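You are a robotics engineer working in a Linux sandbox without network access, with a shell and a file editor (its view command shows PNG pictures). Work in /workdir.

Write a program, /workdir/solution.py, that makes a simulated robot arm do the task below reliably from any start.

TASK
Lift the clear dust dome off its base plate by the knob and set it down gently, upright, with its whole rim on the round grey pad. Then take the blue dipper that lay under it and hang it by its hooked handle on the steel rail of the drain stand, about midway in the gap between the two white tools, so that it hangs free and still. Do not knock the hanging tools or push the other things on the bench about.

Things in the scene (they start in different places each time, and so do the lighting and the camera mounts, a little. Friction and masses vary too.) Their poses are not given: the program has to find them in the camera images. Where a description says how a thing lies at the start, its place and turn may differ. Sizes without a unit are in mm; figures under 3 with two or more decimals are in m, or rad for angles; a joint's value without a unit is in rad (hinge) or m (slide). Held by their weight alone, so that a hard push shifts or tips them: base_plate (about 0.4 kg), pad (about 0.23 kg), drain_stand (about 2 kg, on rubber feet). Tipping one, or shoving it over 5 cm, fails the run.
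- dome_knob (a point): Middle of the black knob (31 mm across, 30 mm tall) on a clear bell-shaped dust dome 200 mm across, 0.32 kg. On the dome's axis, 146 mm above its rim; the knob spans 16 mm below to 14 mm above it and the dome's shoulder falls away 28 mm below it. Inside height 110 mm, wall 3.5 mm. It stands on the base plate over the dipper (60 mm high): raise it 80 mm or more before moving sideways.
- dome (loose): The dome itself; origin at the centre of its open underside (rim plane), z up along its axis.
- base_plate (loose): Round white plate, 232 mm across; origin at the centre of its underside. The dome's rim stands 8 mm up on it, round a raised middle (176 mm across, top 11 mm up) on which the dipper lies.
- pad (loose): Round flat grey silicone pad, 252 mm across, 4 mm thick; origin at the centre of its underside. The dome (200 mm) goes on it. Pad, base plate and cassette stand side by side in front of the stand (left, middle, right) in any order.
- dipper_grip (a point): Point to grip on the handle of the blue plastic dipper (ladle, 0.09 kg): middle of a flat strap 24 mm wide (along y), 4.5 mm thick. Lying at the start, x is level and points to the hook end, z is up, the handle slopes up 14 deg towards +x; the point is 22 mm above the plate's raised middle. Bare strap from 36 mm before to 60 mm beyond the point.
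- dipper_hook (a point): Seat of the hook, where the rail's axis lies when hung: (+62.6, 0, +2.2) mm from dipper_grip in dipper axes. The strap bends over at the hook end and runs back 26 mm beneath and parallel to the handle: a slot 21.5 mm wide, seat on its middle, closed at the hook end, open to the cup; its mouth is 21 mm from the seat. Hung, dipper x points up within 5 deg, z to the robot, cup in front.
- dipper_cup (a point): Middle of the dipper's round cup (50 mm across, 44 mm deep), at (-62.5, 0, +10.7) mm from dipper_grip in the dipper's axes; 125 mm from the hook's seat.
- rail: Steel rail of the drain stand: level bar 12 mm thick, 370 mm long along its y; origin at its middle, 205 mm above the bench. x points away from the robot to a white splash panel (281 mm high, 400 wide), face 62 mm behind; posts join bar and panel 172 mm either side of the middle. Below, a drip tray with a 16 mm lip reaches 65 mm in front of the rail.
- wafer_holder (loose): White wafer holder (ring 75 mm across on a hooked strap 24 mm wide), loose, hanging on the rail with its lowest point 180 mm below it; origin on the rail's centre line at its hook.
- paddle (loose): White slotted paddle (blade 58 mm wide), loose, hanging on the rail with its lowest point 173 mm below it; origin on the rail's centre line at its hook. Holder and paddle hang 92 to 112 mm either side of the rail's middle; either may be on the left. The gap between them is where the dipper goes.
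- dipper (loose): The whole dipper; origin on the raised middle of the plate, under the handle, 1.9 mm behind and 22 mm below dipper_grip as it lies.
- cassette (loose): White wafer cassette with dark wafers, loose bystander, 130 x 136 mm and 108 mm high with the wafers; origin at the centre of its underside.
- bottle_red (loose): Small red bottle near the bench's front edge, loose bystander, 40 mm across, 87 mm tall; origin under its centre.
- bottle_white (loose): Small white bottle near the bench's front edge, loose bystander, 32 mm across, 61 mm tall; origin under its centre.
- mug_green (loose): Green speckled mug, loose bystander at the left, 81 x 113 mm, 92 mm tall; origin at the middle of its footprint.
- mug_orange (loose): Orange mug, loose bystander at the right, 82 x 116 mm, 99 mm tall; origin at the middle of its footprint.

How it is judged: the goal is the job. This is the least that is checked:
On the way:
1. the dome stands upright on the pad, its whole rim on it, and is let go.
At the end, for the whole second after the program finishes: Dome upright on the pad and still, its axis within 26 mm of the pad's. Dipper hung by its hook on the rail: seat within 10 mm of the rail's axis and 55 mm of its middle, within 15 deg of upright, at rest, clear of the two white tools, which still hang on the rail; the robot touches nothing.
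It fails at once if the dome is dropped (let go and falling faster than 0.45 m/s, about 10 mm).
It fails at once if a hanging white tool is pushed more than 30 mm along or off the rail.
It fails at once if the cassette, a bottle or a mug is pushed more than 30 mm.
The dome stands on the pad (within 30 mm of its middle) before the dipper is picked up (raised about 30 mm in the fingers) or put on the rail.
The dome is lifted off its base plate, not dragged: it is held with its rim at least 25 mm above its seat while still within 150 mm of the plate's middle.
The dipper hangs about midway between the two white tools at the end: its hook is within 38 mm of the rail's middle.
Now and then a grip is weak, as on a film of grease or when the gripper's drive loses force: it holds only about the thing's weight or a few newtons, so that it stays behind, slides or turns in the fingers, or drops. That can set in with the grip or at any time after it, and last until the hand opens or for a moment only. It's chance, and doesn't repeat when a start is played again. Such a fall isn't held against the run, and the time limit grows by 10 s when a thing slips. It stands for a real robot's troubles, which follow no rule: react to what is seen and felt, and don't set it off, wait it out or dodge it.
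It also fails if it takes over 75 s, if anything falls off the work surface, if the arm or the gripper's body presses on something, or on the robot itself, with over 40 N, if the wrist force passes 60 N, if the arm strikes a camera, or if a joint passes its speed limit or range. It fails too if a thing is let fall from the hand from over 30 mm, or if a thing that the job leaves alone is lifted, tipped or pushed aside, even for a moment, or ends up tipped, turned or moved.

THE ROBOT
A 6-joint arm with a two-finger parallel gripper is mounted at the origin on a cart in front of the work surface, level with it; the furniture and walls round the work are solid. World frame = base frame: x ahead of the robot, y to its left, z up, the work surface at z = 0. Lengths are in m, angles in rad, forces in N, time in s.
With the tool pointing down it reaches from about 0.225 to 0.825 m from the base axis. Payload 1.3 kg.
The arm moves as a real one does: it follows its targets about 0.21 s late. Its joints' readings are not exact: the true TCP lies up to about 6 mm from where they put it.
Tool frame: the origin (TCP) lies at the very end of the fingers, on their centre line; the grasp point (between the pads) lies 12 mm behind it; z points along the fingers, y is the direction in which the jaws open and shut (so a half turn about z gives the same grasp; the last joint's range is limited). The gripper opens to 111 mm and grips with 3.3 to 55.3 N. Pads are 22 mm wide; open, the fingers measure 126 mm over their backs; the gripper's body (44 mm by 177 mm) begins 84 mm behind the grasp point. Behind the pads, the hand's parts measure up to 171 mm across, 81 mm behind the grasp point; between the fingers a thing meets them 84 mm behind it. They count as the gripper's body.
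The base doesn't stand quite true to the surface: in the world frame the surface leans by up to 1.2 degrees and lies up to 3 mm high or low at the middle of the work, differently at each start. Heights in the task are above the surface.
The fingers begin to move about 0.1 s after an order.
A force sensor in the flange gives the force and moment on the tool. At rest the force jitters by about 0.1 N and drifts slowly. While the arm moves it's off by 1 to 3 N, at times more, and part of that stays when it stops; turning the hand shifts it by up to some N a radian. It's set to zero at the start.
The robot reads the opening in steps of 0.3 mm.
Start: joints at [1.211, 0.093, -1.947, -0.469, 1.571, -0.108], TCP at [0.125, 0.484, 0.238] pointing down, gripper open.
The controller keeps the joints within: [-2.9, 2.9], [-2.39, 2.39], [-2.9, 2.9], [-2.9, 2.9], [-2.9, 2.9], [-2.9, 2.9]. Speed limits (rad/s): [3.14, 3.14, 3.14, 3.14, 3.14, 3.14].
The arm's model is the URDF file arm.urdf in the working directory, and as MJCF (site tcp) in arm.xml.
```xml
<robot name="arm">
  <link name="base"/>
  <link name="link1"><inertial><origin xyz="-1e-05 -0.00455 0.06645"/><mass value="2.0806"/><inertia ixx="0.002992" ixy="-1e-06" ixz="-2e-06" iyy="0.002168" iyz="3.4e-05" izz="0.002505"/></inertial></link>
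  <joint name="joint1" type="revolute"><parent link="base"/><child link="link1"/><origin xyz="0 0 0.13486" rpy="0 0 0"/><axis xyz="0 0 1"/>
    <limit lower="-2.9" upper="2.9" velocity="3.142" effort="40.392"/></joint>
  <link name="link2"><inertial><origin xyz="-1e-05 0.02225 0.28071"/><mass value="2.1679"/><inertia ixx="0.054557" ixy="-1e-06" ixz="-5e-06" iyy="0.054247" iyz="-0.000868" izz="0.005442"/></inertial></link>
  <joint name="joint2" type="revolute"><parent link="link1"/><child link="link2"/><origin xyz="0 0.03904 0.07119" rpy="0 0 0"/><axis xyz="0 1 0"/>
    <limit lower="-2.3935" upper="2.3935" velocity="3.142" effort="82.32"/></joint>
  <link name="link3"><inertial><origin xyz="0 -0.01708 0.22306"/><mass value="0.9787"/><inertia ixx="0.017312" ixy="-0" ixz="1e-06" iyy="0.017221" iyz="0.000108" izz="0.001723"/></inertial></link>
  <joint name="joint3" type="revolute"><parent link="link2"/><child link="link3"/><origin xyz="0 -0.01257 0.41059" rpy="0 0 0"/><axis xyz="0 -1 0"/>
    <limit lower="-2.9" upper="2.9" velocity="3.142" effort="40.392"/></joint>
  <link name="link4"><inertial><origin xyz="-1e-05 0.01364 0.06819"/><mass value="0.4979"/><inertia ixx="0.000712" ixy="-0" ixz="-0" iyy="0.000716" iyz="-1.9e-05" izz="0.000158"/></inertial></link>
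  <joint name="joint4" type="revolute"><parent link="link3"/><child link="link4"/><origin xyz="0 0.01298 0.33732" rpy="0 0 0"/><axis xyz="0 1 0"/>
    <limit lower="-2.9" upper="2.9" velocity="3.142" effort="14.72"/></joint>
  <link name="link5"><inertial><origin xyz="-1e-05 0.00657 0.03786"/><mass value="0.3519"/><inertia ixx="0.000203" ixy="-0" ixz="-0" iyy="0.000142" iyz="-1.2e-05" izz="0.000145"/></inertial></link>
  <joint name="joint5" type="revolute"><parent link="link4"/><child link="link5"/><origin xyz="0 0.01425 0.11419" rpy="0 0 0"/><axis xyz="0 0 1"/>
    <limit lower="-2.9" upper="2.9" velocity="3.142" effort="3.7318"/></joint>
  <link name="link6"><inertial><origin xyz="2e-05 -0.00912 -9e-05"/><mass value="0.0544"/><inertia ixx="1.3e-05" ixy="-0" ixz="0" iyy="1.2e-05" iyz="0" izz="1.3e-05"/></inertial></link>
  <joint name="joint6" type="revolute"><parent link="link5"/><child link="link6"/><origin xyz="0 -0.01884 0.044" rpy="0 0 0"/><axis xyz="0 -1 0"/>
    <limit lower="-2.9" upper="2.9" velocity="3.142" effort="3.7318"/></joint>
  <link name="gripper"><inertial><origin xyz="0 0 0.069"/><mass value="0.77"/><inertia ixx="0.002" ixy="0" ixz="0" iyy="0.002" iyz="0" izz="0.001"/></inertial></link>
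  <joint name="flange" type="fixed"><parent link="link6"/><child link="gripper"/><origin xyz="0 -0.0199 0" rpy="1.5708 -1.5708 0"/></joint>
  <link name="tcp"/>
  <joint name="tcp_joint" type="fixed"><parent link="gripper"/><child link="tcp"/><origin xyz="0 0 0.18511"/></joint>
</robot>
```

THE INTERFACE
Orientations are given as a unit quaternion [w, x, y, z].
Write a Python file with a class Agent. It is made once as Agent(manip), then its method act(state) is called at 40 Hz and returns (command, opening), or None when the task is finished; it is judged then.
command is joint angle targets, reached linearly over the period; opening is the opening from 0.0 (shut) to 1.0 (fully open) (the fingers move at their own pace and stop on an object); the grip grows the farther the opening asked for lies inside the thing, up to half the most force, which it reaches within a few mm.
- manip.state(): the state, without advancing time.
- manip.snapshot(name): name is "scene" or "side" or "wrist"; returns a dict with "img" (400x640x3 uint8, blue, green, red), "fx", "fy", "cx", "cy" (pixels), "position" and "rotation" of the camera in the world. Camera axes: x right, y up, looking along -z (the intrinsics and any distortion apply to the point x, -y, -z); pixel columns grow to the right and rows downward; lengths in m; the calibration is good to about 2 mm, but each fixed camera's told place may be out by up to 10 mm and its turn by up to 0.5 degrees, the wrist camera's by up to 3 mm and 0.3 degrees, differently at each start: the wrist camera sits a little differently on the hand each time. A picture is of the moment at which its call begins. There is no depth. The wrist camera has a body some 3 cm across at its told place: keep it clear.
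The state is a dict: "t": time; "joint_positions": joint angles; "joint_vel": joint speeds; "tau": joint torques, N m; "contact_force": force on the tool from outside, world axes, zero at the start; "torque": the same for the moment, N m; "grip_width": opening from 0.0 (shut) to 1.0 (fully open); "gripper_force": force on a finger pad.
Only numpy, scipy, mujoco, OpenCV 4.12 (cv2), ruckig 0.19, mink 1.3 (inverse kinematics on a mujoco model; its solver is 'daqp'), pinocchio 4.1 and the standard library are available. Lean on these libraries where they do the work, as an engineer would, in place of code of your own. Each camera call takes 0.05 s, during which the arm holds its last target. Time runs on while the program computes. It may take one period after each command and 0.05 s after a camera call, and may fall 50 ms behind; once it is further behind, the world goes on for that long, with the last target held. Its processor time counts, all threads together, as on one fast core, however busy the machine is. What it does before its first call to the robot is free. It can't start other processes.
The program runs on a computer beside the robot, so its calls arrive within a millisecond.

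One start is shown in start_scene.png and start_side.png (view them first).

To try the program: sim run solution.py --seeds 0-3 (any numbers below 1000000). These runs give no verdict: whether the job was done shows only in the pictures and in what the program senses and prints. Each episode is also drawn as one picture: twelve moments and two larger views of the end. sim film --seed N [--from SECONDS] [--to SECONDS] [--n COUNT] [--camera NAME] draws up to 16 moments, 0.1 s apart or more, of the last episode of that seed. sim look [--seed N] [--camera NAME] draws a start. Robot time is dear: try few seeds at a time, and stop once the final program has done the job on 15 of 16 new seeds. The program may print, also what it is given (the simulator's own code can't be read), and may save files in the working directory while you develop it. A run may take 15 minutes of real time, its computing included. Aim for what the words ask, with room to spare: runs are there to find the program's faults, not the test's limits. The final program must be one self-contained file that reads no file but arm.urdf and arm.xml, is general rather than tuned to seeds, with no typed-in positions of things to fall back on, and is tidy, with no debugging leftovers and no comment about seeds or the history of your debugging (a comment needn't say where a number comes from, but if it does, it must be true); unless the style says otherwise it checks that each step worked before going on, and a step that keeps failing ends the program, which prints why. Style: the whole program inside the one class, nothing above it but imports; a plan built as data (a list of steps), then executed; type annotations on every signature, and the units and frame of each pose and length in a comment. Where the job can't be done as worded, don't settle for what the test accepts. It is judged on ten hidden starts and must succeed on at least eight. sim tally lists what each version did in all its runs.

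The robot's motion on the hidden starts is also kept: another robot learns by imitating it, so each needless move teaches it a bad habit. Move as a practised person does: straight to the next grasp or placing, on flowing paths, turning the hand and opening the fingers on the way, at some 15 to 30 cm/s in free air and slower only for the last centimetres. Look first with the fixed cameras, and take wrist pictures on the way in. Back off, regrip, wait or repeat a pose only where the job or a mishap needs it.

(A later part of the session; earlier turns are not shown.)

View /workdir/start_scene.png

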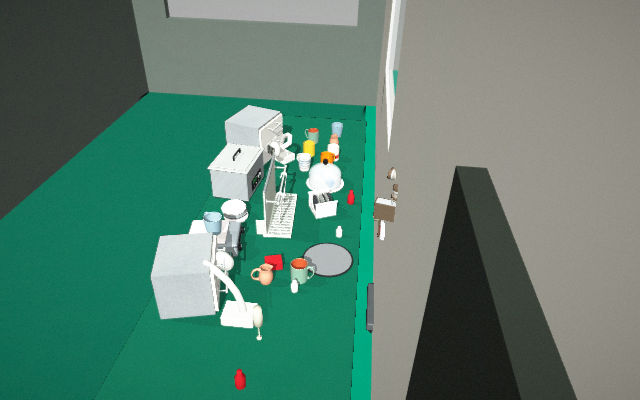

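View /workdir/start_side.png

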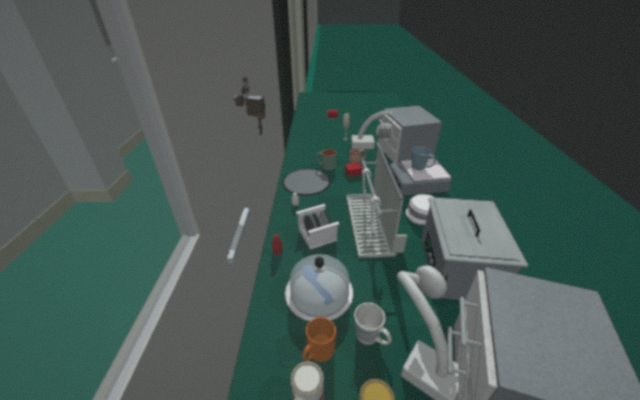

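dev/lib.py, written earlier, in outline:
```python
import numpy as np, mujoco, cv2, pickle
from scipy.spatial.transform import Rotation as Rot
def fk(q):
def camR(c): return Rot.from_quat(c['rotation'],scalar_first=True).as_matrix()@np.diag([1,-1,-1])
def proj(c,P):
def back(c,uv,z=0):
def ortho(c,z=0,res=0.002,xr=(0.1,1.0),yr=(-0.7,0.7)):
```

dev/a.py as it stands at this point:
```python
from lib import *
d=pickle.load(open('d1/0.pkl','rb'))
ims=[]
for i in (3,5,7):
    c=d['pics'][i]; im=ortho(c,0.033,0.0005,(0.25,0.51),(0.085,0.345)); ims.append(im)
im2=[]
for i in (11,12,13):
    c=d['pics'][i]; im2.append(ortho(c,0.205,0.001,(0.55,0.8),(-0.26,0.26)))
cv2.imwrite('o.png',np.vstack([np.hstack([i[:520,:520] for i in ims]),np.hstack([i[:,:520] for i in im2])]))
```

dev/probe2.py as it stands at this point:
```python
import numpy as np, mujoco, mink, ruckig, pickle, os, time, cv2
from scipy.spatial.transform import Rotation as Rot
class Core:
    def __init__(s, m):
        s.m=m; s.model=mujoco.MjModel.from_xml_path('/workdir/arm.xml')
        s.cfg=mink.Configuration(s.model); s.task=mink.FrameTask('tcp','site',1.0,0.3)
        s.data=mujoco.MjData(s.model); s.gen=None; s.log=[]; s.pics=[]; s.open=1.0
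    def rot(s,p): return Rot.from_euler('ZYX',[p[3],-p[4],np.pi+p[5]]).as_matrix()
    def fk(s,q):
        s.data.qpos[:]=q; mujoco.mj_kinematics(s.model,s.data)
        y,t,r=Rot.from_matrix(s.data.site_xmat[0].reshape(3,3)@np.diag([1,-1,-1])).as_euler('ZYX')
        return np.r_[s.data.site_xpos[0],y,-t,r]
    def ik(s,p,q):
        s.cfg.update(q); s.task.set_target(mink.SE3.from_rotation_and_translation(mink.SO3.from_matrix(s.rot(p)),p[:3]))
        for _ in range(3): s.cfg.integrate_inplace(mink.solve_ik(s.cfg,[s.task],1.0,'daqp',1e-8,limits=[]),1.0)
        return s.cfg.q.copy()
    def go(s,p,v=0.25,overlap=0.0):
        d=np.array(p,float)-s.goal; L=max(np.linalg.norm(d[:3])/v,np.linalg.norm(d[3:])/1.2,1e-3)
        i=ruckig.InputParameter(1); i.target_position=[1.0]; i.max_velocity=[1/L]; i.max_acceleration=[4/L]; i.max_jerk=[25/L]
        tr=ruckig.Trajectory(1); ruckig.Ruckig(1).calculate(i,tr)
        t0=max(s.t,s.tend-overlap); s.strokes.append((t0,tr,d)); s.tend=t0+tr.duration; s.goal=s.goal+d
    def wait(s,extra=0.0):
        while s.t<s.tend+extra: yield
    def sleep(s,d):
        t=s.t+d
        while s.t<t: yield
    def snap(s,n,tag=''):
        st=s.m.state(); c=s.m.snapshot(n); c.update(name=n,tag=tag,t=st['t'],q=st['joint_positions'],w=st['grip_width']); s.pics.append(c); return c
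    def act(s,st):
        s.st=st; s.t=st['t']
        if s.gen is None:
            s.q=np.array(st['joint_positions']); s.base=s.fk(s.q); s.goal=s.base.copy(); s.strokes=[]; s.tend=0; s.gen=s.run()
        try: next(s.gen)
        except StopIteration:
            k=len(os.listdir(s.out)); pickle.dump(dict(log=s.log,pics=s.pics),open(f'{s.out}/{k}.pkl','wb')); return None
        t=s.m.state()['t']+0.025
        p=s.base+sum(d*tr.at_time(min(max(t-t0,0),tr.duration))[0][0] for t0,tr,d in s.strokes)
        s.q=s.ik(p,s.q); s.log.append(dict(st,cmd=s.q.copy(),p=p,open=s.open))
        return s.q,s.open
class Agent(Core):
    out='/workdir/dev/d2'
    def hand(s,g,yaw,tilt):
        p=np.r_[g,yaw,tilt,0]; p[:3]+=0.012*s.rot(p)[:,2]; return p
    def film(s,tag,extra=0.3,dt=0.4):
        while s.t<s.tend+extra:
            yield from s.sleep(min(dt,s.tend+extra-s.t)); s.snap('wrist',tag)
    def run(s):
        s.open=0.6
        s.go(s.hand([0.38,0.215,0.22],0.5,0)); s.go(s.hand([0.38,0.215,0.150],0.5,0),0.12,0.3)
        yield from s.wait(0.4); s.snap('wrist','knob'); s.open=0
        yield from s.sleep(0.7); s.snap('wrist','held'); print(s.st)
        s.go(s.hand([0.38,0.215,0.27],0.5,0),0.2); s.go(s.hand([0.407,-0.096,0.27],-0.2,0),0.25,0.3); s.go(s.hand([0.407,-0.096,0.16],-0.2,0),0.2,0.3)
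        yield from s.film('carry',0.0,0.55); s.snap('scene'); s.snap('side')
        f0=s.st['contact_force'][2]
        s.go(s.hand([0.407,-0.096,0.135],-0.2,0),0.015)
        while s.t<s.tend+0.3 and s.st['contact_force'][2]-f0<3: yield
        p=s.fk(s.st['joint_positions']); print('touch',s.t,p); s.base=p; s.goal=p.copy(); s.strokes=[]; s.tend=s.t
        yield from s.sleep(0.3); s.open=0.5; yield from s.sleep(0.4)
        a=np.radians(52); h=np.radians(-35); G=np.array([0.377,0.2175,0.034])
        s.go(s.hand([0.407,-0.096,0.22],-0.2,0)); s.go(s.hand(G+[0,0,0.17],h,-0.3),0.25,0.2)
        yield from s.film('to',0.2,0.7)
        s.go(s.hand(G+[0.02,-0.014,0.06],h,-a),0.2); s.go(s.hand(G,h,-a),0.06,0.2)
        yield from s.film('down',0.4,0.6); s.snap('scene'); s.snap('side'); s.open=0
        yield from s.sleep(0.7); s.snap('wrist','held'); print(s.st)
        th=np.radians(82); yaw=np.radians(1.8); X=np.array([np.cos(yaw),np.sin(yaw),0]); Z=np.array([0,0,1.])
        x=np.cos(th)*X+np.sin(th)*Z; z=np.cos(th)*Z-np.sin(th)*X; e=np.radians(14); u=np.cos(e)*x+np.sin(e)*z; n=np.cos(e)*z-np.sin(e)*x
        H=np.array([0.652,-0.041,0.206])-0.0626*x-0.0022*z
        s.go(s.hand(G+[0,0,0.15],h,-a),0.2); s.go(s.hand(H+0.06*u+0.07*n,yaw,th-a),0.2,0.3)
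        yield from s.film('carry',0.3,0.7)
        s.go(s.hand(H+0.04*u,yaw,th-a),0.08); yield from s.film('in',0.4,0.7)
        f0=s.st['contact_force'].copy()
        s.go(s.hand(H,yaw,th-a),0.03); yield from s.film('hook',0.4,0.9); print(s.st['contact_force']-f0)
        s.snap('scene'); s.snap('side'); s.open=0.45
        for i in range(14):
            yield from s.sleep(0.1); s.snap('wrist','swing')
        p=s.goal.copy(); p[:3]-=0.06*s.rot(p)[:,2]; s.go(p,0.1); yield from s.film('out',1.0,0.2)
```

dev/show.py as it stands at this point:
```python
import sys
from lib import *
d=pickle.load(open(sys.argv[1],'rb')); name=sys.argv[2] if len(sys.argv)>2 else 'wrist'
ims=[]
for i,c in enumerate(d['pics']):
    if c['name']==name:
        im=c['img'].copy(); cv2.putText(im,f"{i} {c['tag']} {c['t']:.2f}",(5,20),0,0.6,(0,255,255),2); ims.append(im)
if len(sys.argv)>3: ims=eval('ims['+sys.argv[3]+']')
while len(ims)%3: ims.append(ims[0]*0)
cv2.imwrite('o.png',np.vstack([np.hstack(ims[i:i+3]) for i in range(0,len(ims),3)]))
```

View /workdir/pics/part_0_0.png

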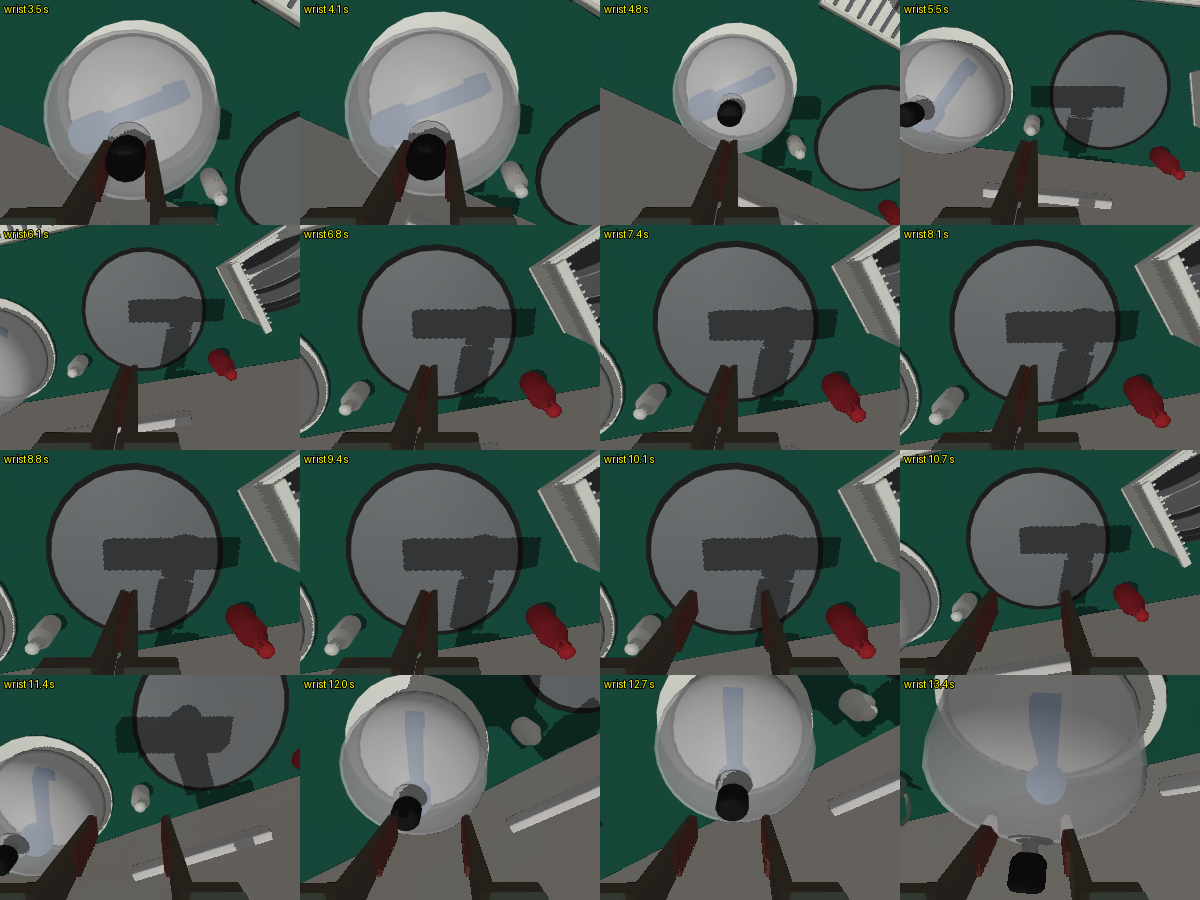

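```bash
cd /workdir; python3 - <<'E'
s=open('dev/probe2.py').read()
s=s.replace("s.pics.append(c); return c","s.put('pic',c); return c\n    def put(s,k,v):\n        with open('/workdir/dev/d2/0.pkl','ab') as f: pickle.dump((k,v),f)")
s=s.replace("k=len(os.listdir(s.out)); pickle.dump(dict(log=s.log,pics=s.pics),open(f'{s.out}/{k}.pkl','wb')); return None","return None")
s=s.replace("s.log.append(dict(st,cmd=s.q.copy(),p=p,open=s.open))","s.put('log',dict(st,cmd=s.q.copy(),p=p,open=s.open))")
s=s.replace("        f0=s.st['contact_force'][2]\n","        if s.st['grip_width']<0.1: print('lost'); return\n        f0=s.st['contact_force'][2]\n")
s=s.replace("/1.2,1e-3","/0.9,1e-3")
open('dev/probe2.py','w').write(s)
s=open('dev/lib.py').read()
s+='''
def load(fn):
    d=dict(pics=[],log=[])
    with open(fn,'rb') as f:
        while True:
            try: r=pickle.load(f)
            except Exception: return d
            if isinstance(r,dict): return r
            d['pics' if r[0]=='pic' else 'log'].append(r[1])
'''
open('dev/lib.py','w').write(s)
E
sed -i "s/pickle.load(open(sys.argv\[1\],'rb'))/load(sys.argv[1])/" dev/show.py; rm -f dev/o*.png
sim run dev/probe2.py --seeds 0; cd dev; python3 show.py d2/0.pkl wrist :15; cp o.png o3.png; python3 show.py d2/0.pkl wrist 15:30
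```

```text
seed 0: ran (27.4 s)
  peaks (forces smoothed over 0.04 s; joint_speed as a share of its limit): {'wrist_N': 7.43, 'joint_speed': 0.45}
  printed:
    {'t': 3.7, 'joint_positions': array([ 0.39118475,  0.12333207, -2.28957392, -0.84225369,  1.57023506,
           -0.10746306]), 'joint_vel': array([ 0.00341473,  0.00227578,  0.00056792,  0.00014418, -0.00493806,
            0.00205863]), 'tau': array([ 1.78801884, -3.65857607,  4.3982179 , -3.12311319, -0.06714149,
           -0.10637195]), 'contact_force': array([ 6.25741914, -4.24899298, -0.08062273]), 'torque': array([-0.13383095, -0.2437561 , -0.0556621 ]), 'gripper_force': 27.650106513756327, 'grip_width': 0.268772498200144}
    touch 8.4 [ 0.40779755 -0.09654132  0.13044726 -0.20013934  0.00343816 -0.00045212]
    {'t': 15.025, 'joint_positions': array([ 0.13079857,  0.56784826, -1.97765145, -0.21833843,  2.13236309,
            0.51679065]), 'joint_vel': array([-0.00208231,  0.00399014, -0.00157157, -0.00126158,  0.00272094,
           -0.00063045]), 'tau': array([ 1.55048101, -7.70645063,  2.97574569, -1.90205113,  0.37929636,
            0.10311195]), 'contact_force': array([  2.56761409, -11.90531968,  -6.22010005]), 'torque': array([-0.70346042, -0.49374707,  0.16939734]), 'gripper_force': 27.46016062796116, 'grip_width': 0.21205903527717782}
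    [ 0.10783758 -0.00436299  0.05630566]
seed 0 drawn, picture: /workdir/pics/film_5_0.png
1 run
```

View /workdir/dev/o3.png

View /workdir/dev/o.png

View /workdir/pics/film_5_0.png

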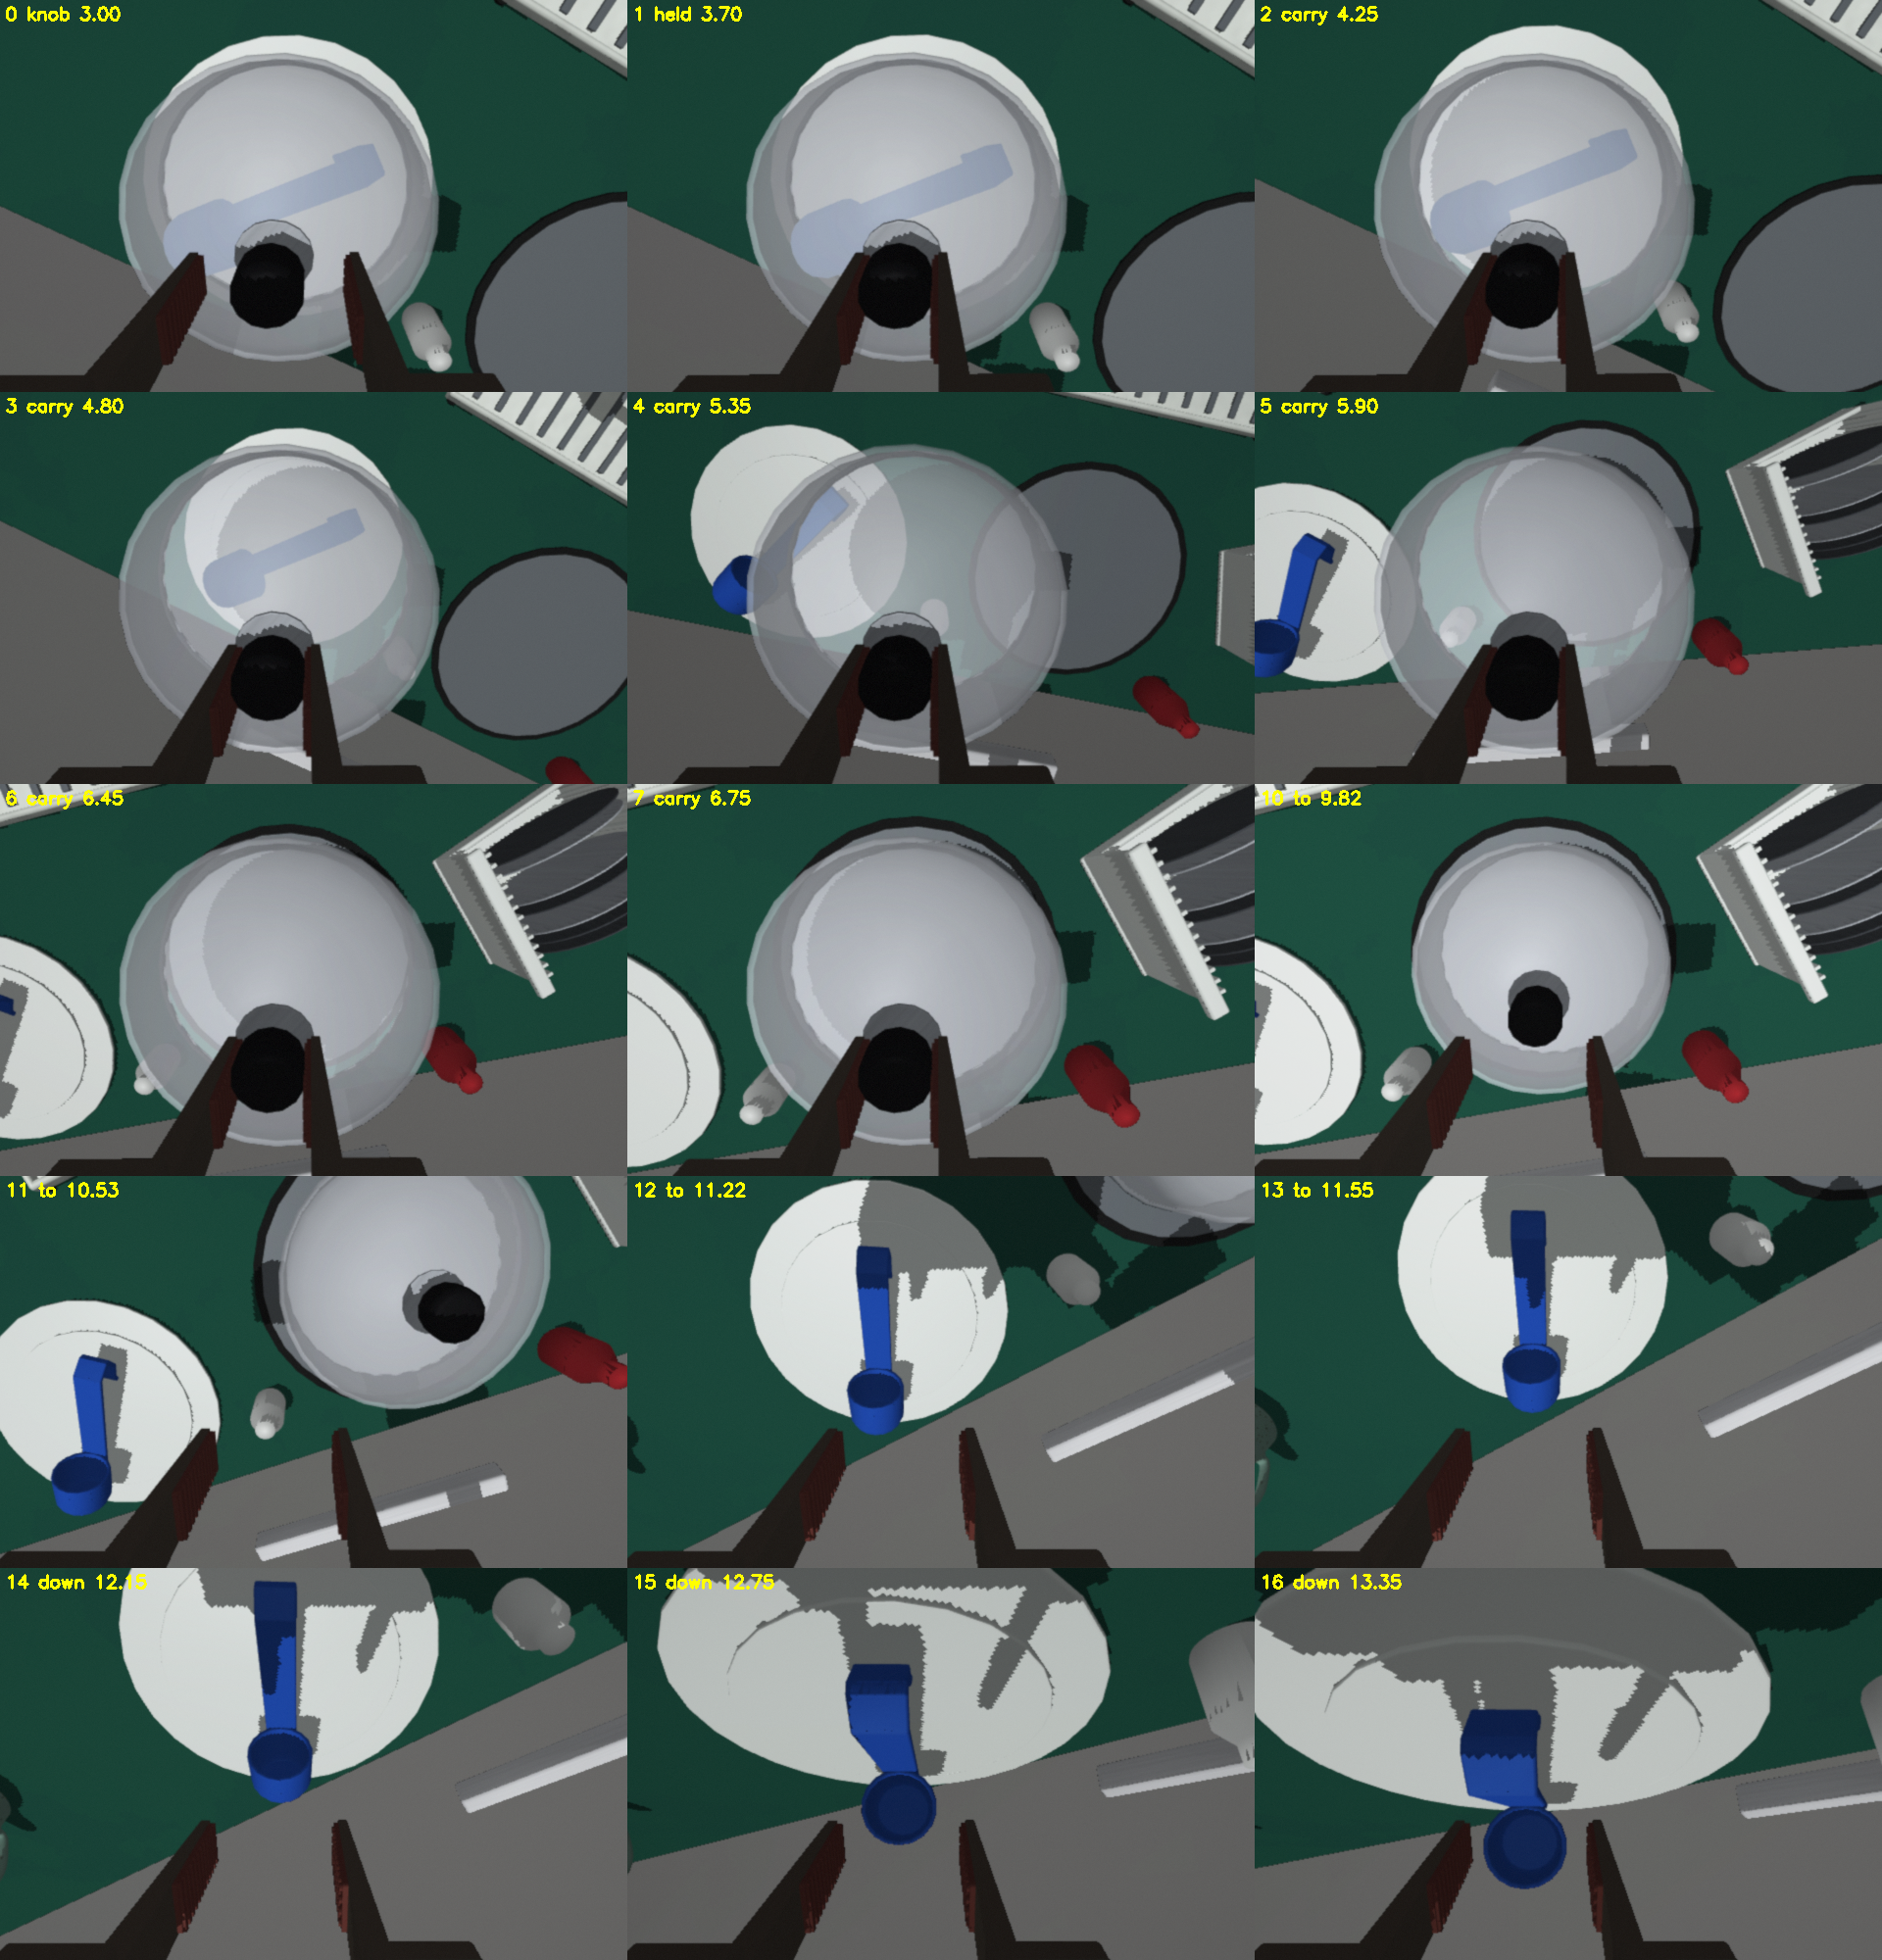

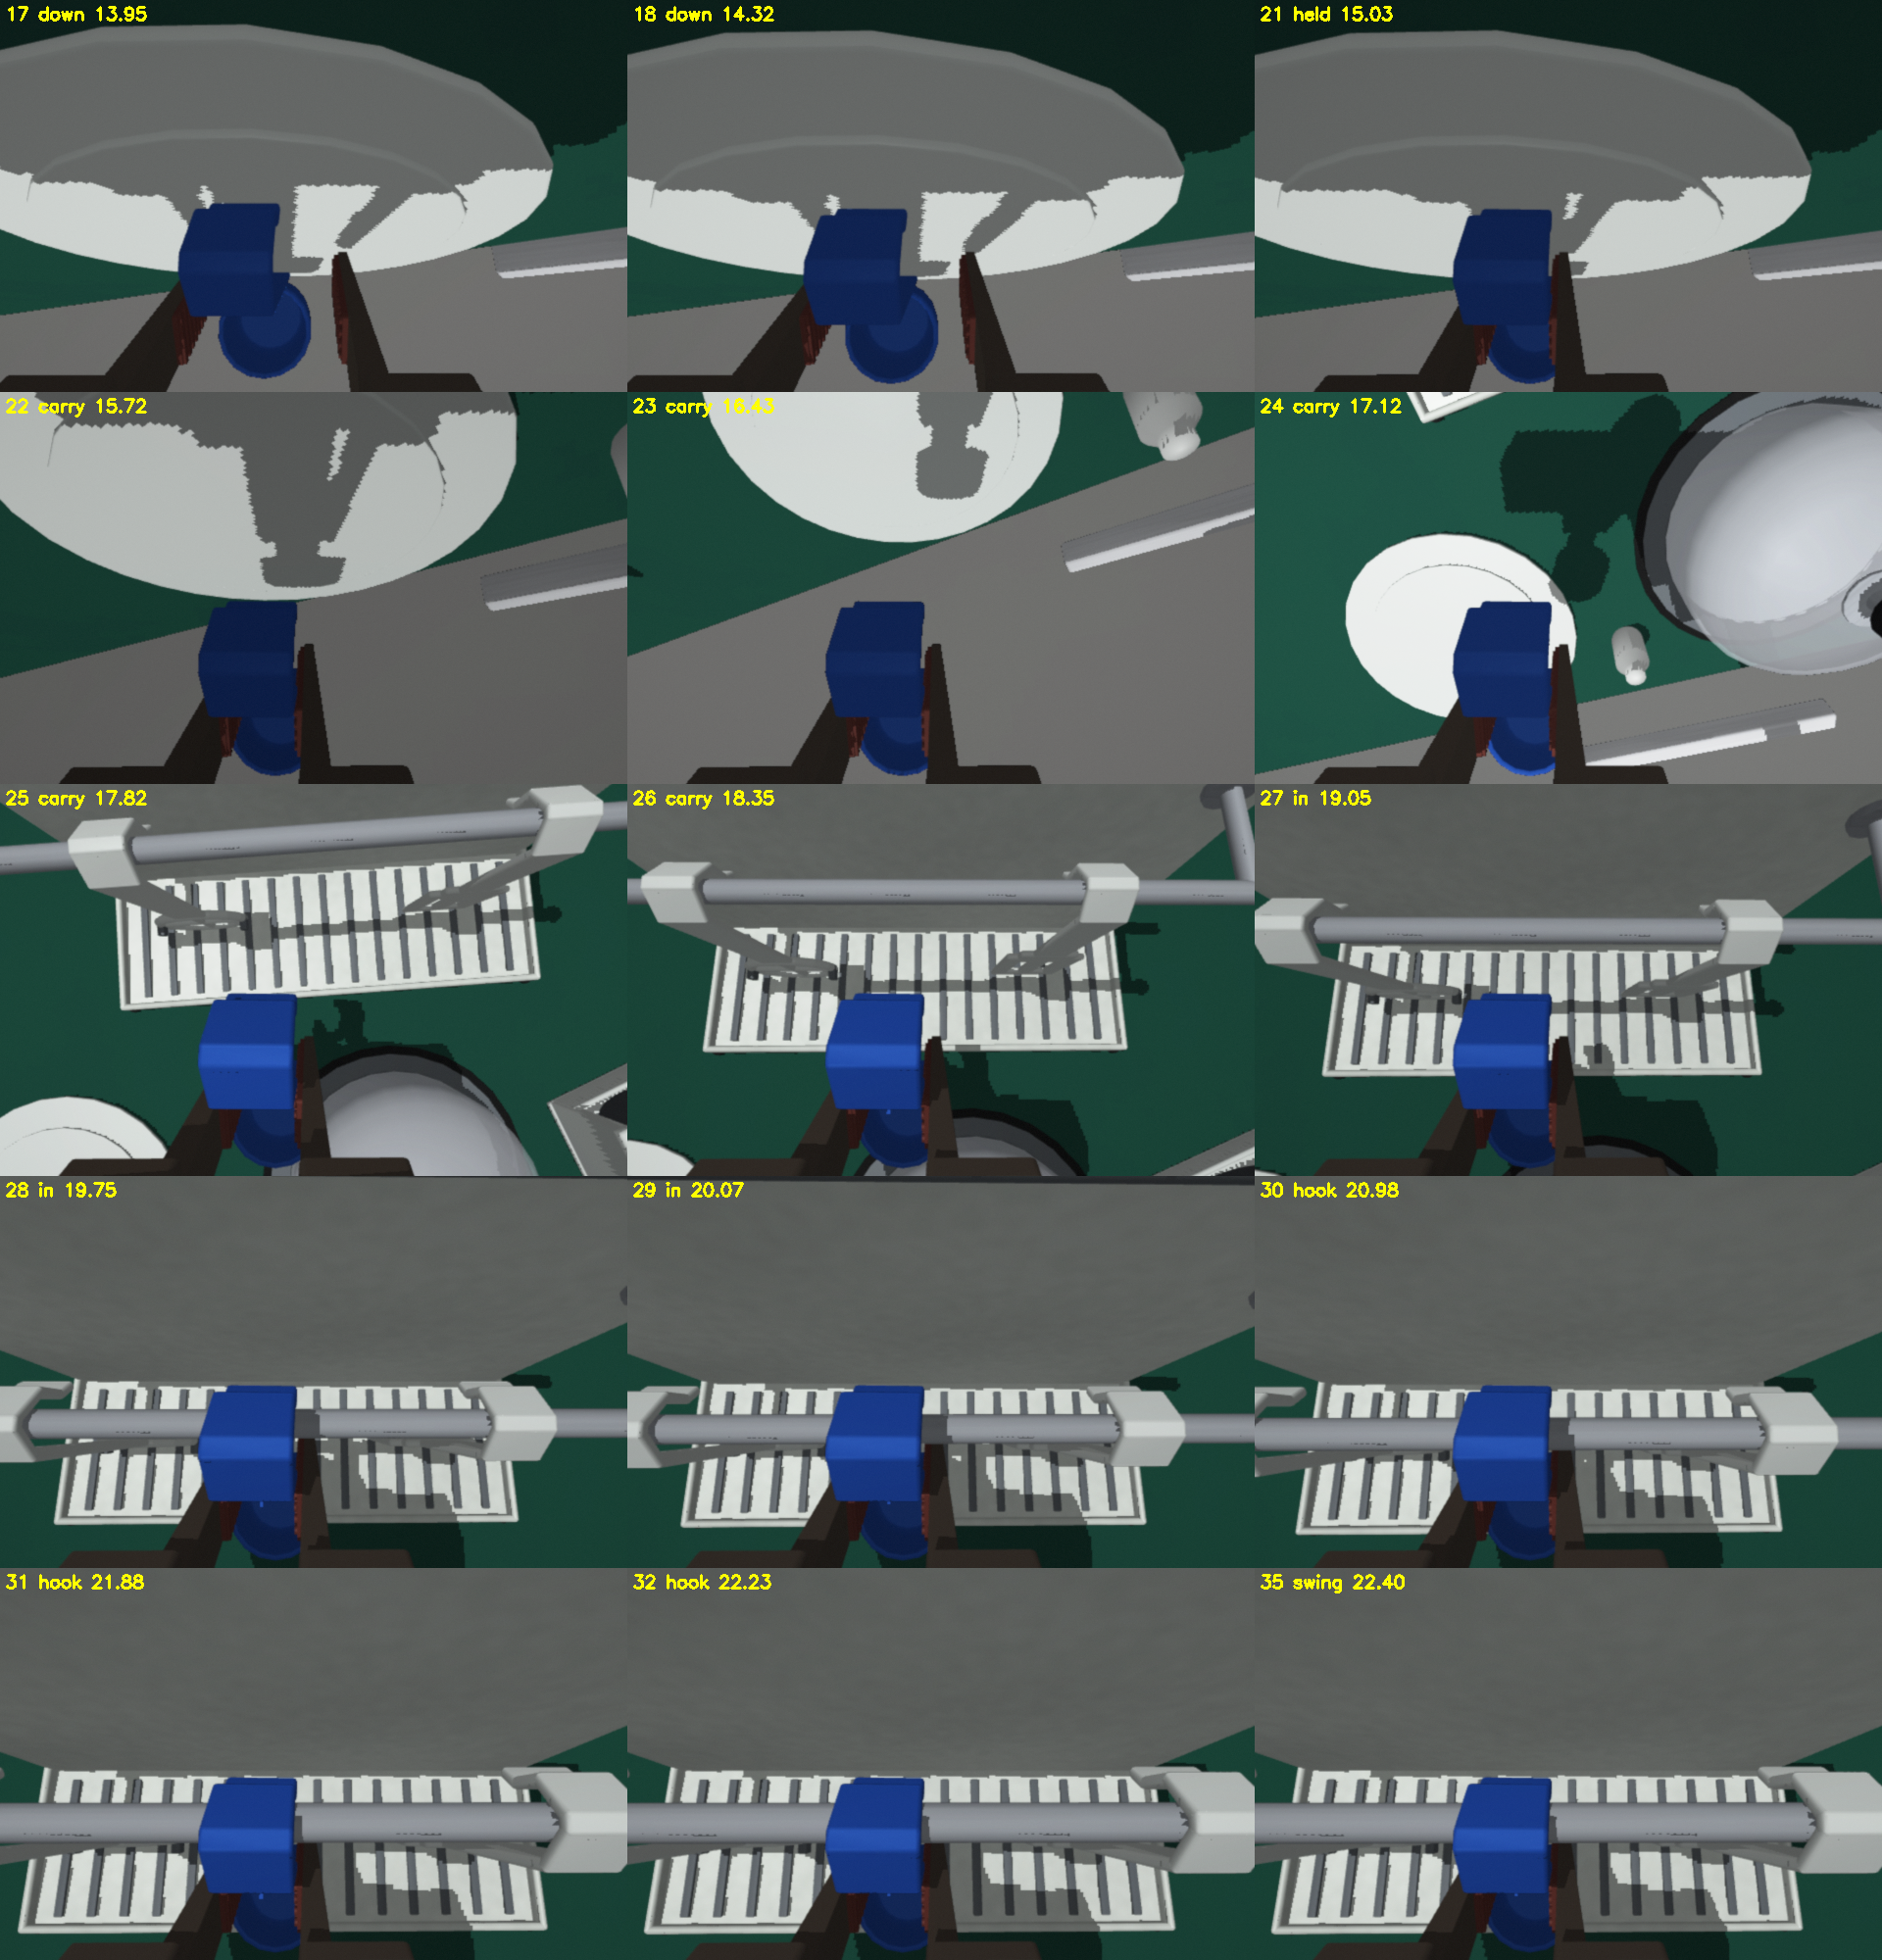

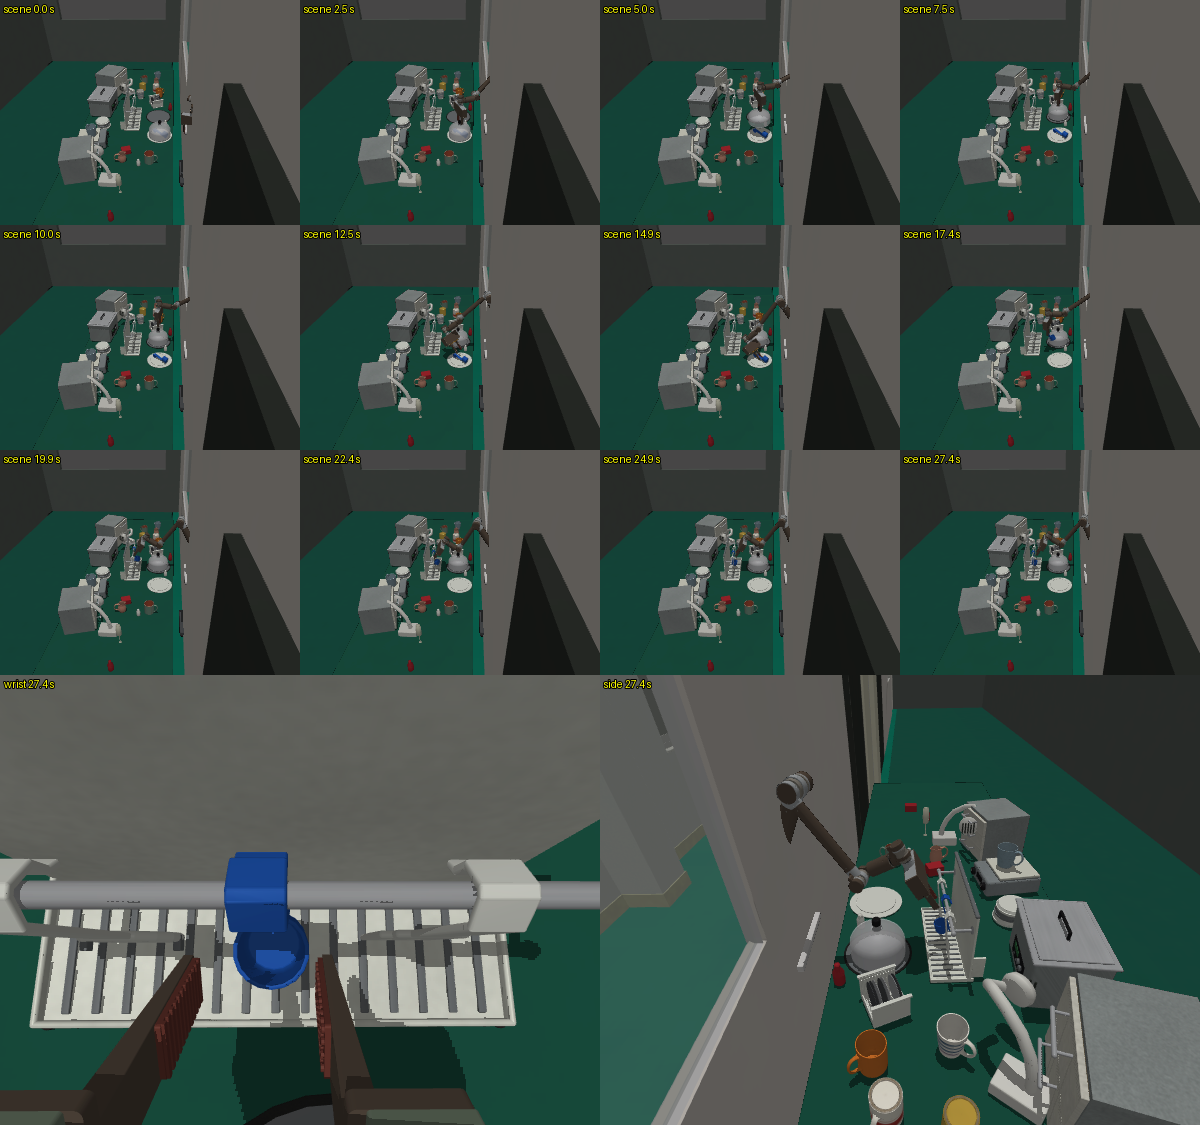

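```bash
cd /workdir/dev; cat > a.py <<'E'
from lib import *
d=load('d2/0.pkl')
def blue(im):
    f=im.astype(np.float32); return (f[...,0]-f[...,1])/(f.sum(2)+30)
for i,c in enumerate(d['pics']):
    if c['tag'] in('swing','out','hook'):
        m=blue(c['img'])>0.15; y,x=np.nonzero(m); print(i,round(c['t'],2),round(c['w'],2),y.min(),y.max(),x.mean().round(1),y.mean().round(1))
L=d['log']; t=[l['t'] for l in L]
plot([('z',[[fk(l['joint_positions'])[0][2],l['p'][2]] for l in L]),('F',[l['contact_force'] for l in L]),('T',[l['torque'] for l in L]),('w',[[l['grip_width'],l['gripper_force']/50] for l in L])],t,'o2.png',1900)
Z=lambda i,x,y,w,k:cv2.convertScaleAbs(cv2.resize(d['pics'][i]['img'][y:y+w,x:x+w],(640,640),interpolation=cv2.INTER_CUBIC),alpha=k)
cv2.imwrite('o.png',np.vstack([np.hstack([Z(5,0,130,170,1.5),Z(11,10,170,190,1.5),Z(12,150,60,215,1.5)]),np.hstack([Z(15,160,85,215,1.5),Z(18,150,195,205,1.5),Z(-1,190,170,170,1.3)])]))
E
python3 a.py
```

View /workdir/dev/o.png

View /workdir/dev/o2.png

```text
30 20.98 0.21 214 391 258.8 294.1
31 21.88 0.21 214 391 258.8 294.3
32 22.23 0.21 214 391 258.8 294.3
35 22.4 0.21 214 391 258.8 294.3
36 22.5 0.22 215 391 259.9 295.2
37 22.6 0.33 201 366 266.3 280.2
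38 22.73 0.44 189 323 263.9 256.0
39 22.85 0.45 185 307 262.5 247.9
40 22.98 0.45 191 329 264.5 259.8
41 23.1 0.45 200 362 267.9 279.0
42 23.23 0.45 202 369 268.3 283.2
43 23.35 0.45 196 348 266.9 271.0
44 23.48 0.45 190 328 264.4 258.7
45 23.6 0.45 190 327 264.5 258.2
46 23.73 0.45 193 340 266.2 265.6
47 23.85 0.45 196 350 267.2 271.6
48 23.98 0.45 195 348 267.0 270.1
49 24.18 0.45 193 342 266.3 266.4
50 24.38 0.45 183 335 267.2 257.6
51 24.57 0.45 178 322 279.6 248.6
52 24.77 0.45 171 305 283.3 237.4
53 24.98 0.45 166 294 284.3 229.6
54 25.18 0.45 163 289 284.4 226.1
55 25.38 0.45 162 289 284.5 225.2
56 25.57 0.45 162 289 284.6 225.2
57 25.77 0.45 162 289 284.6 225.3
58 25.98 0.45 162 289 284.6 225.5
59 26.05 0.45 162 289 284.6 225.5
```

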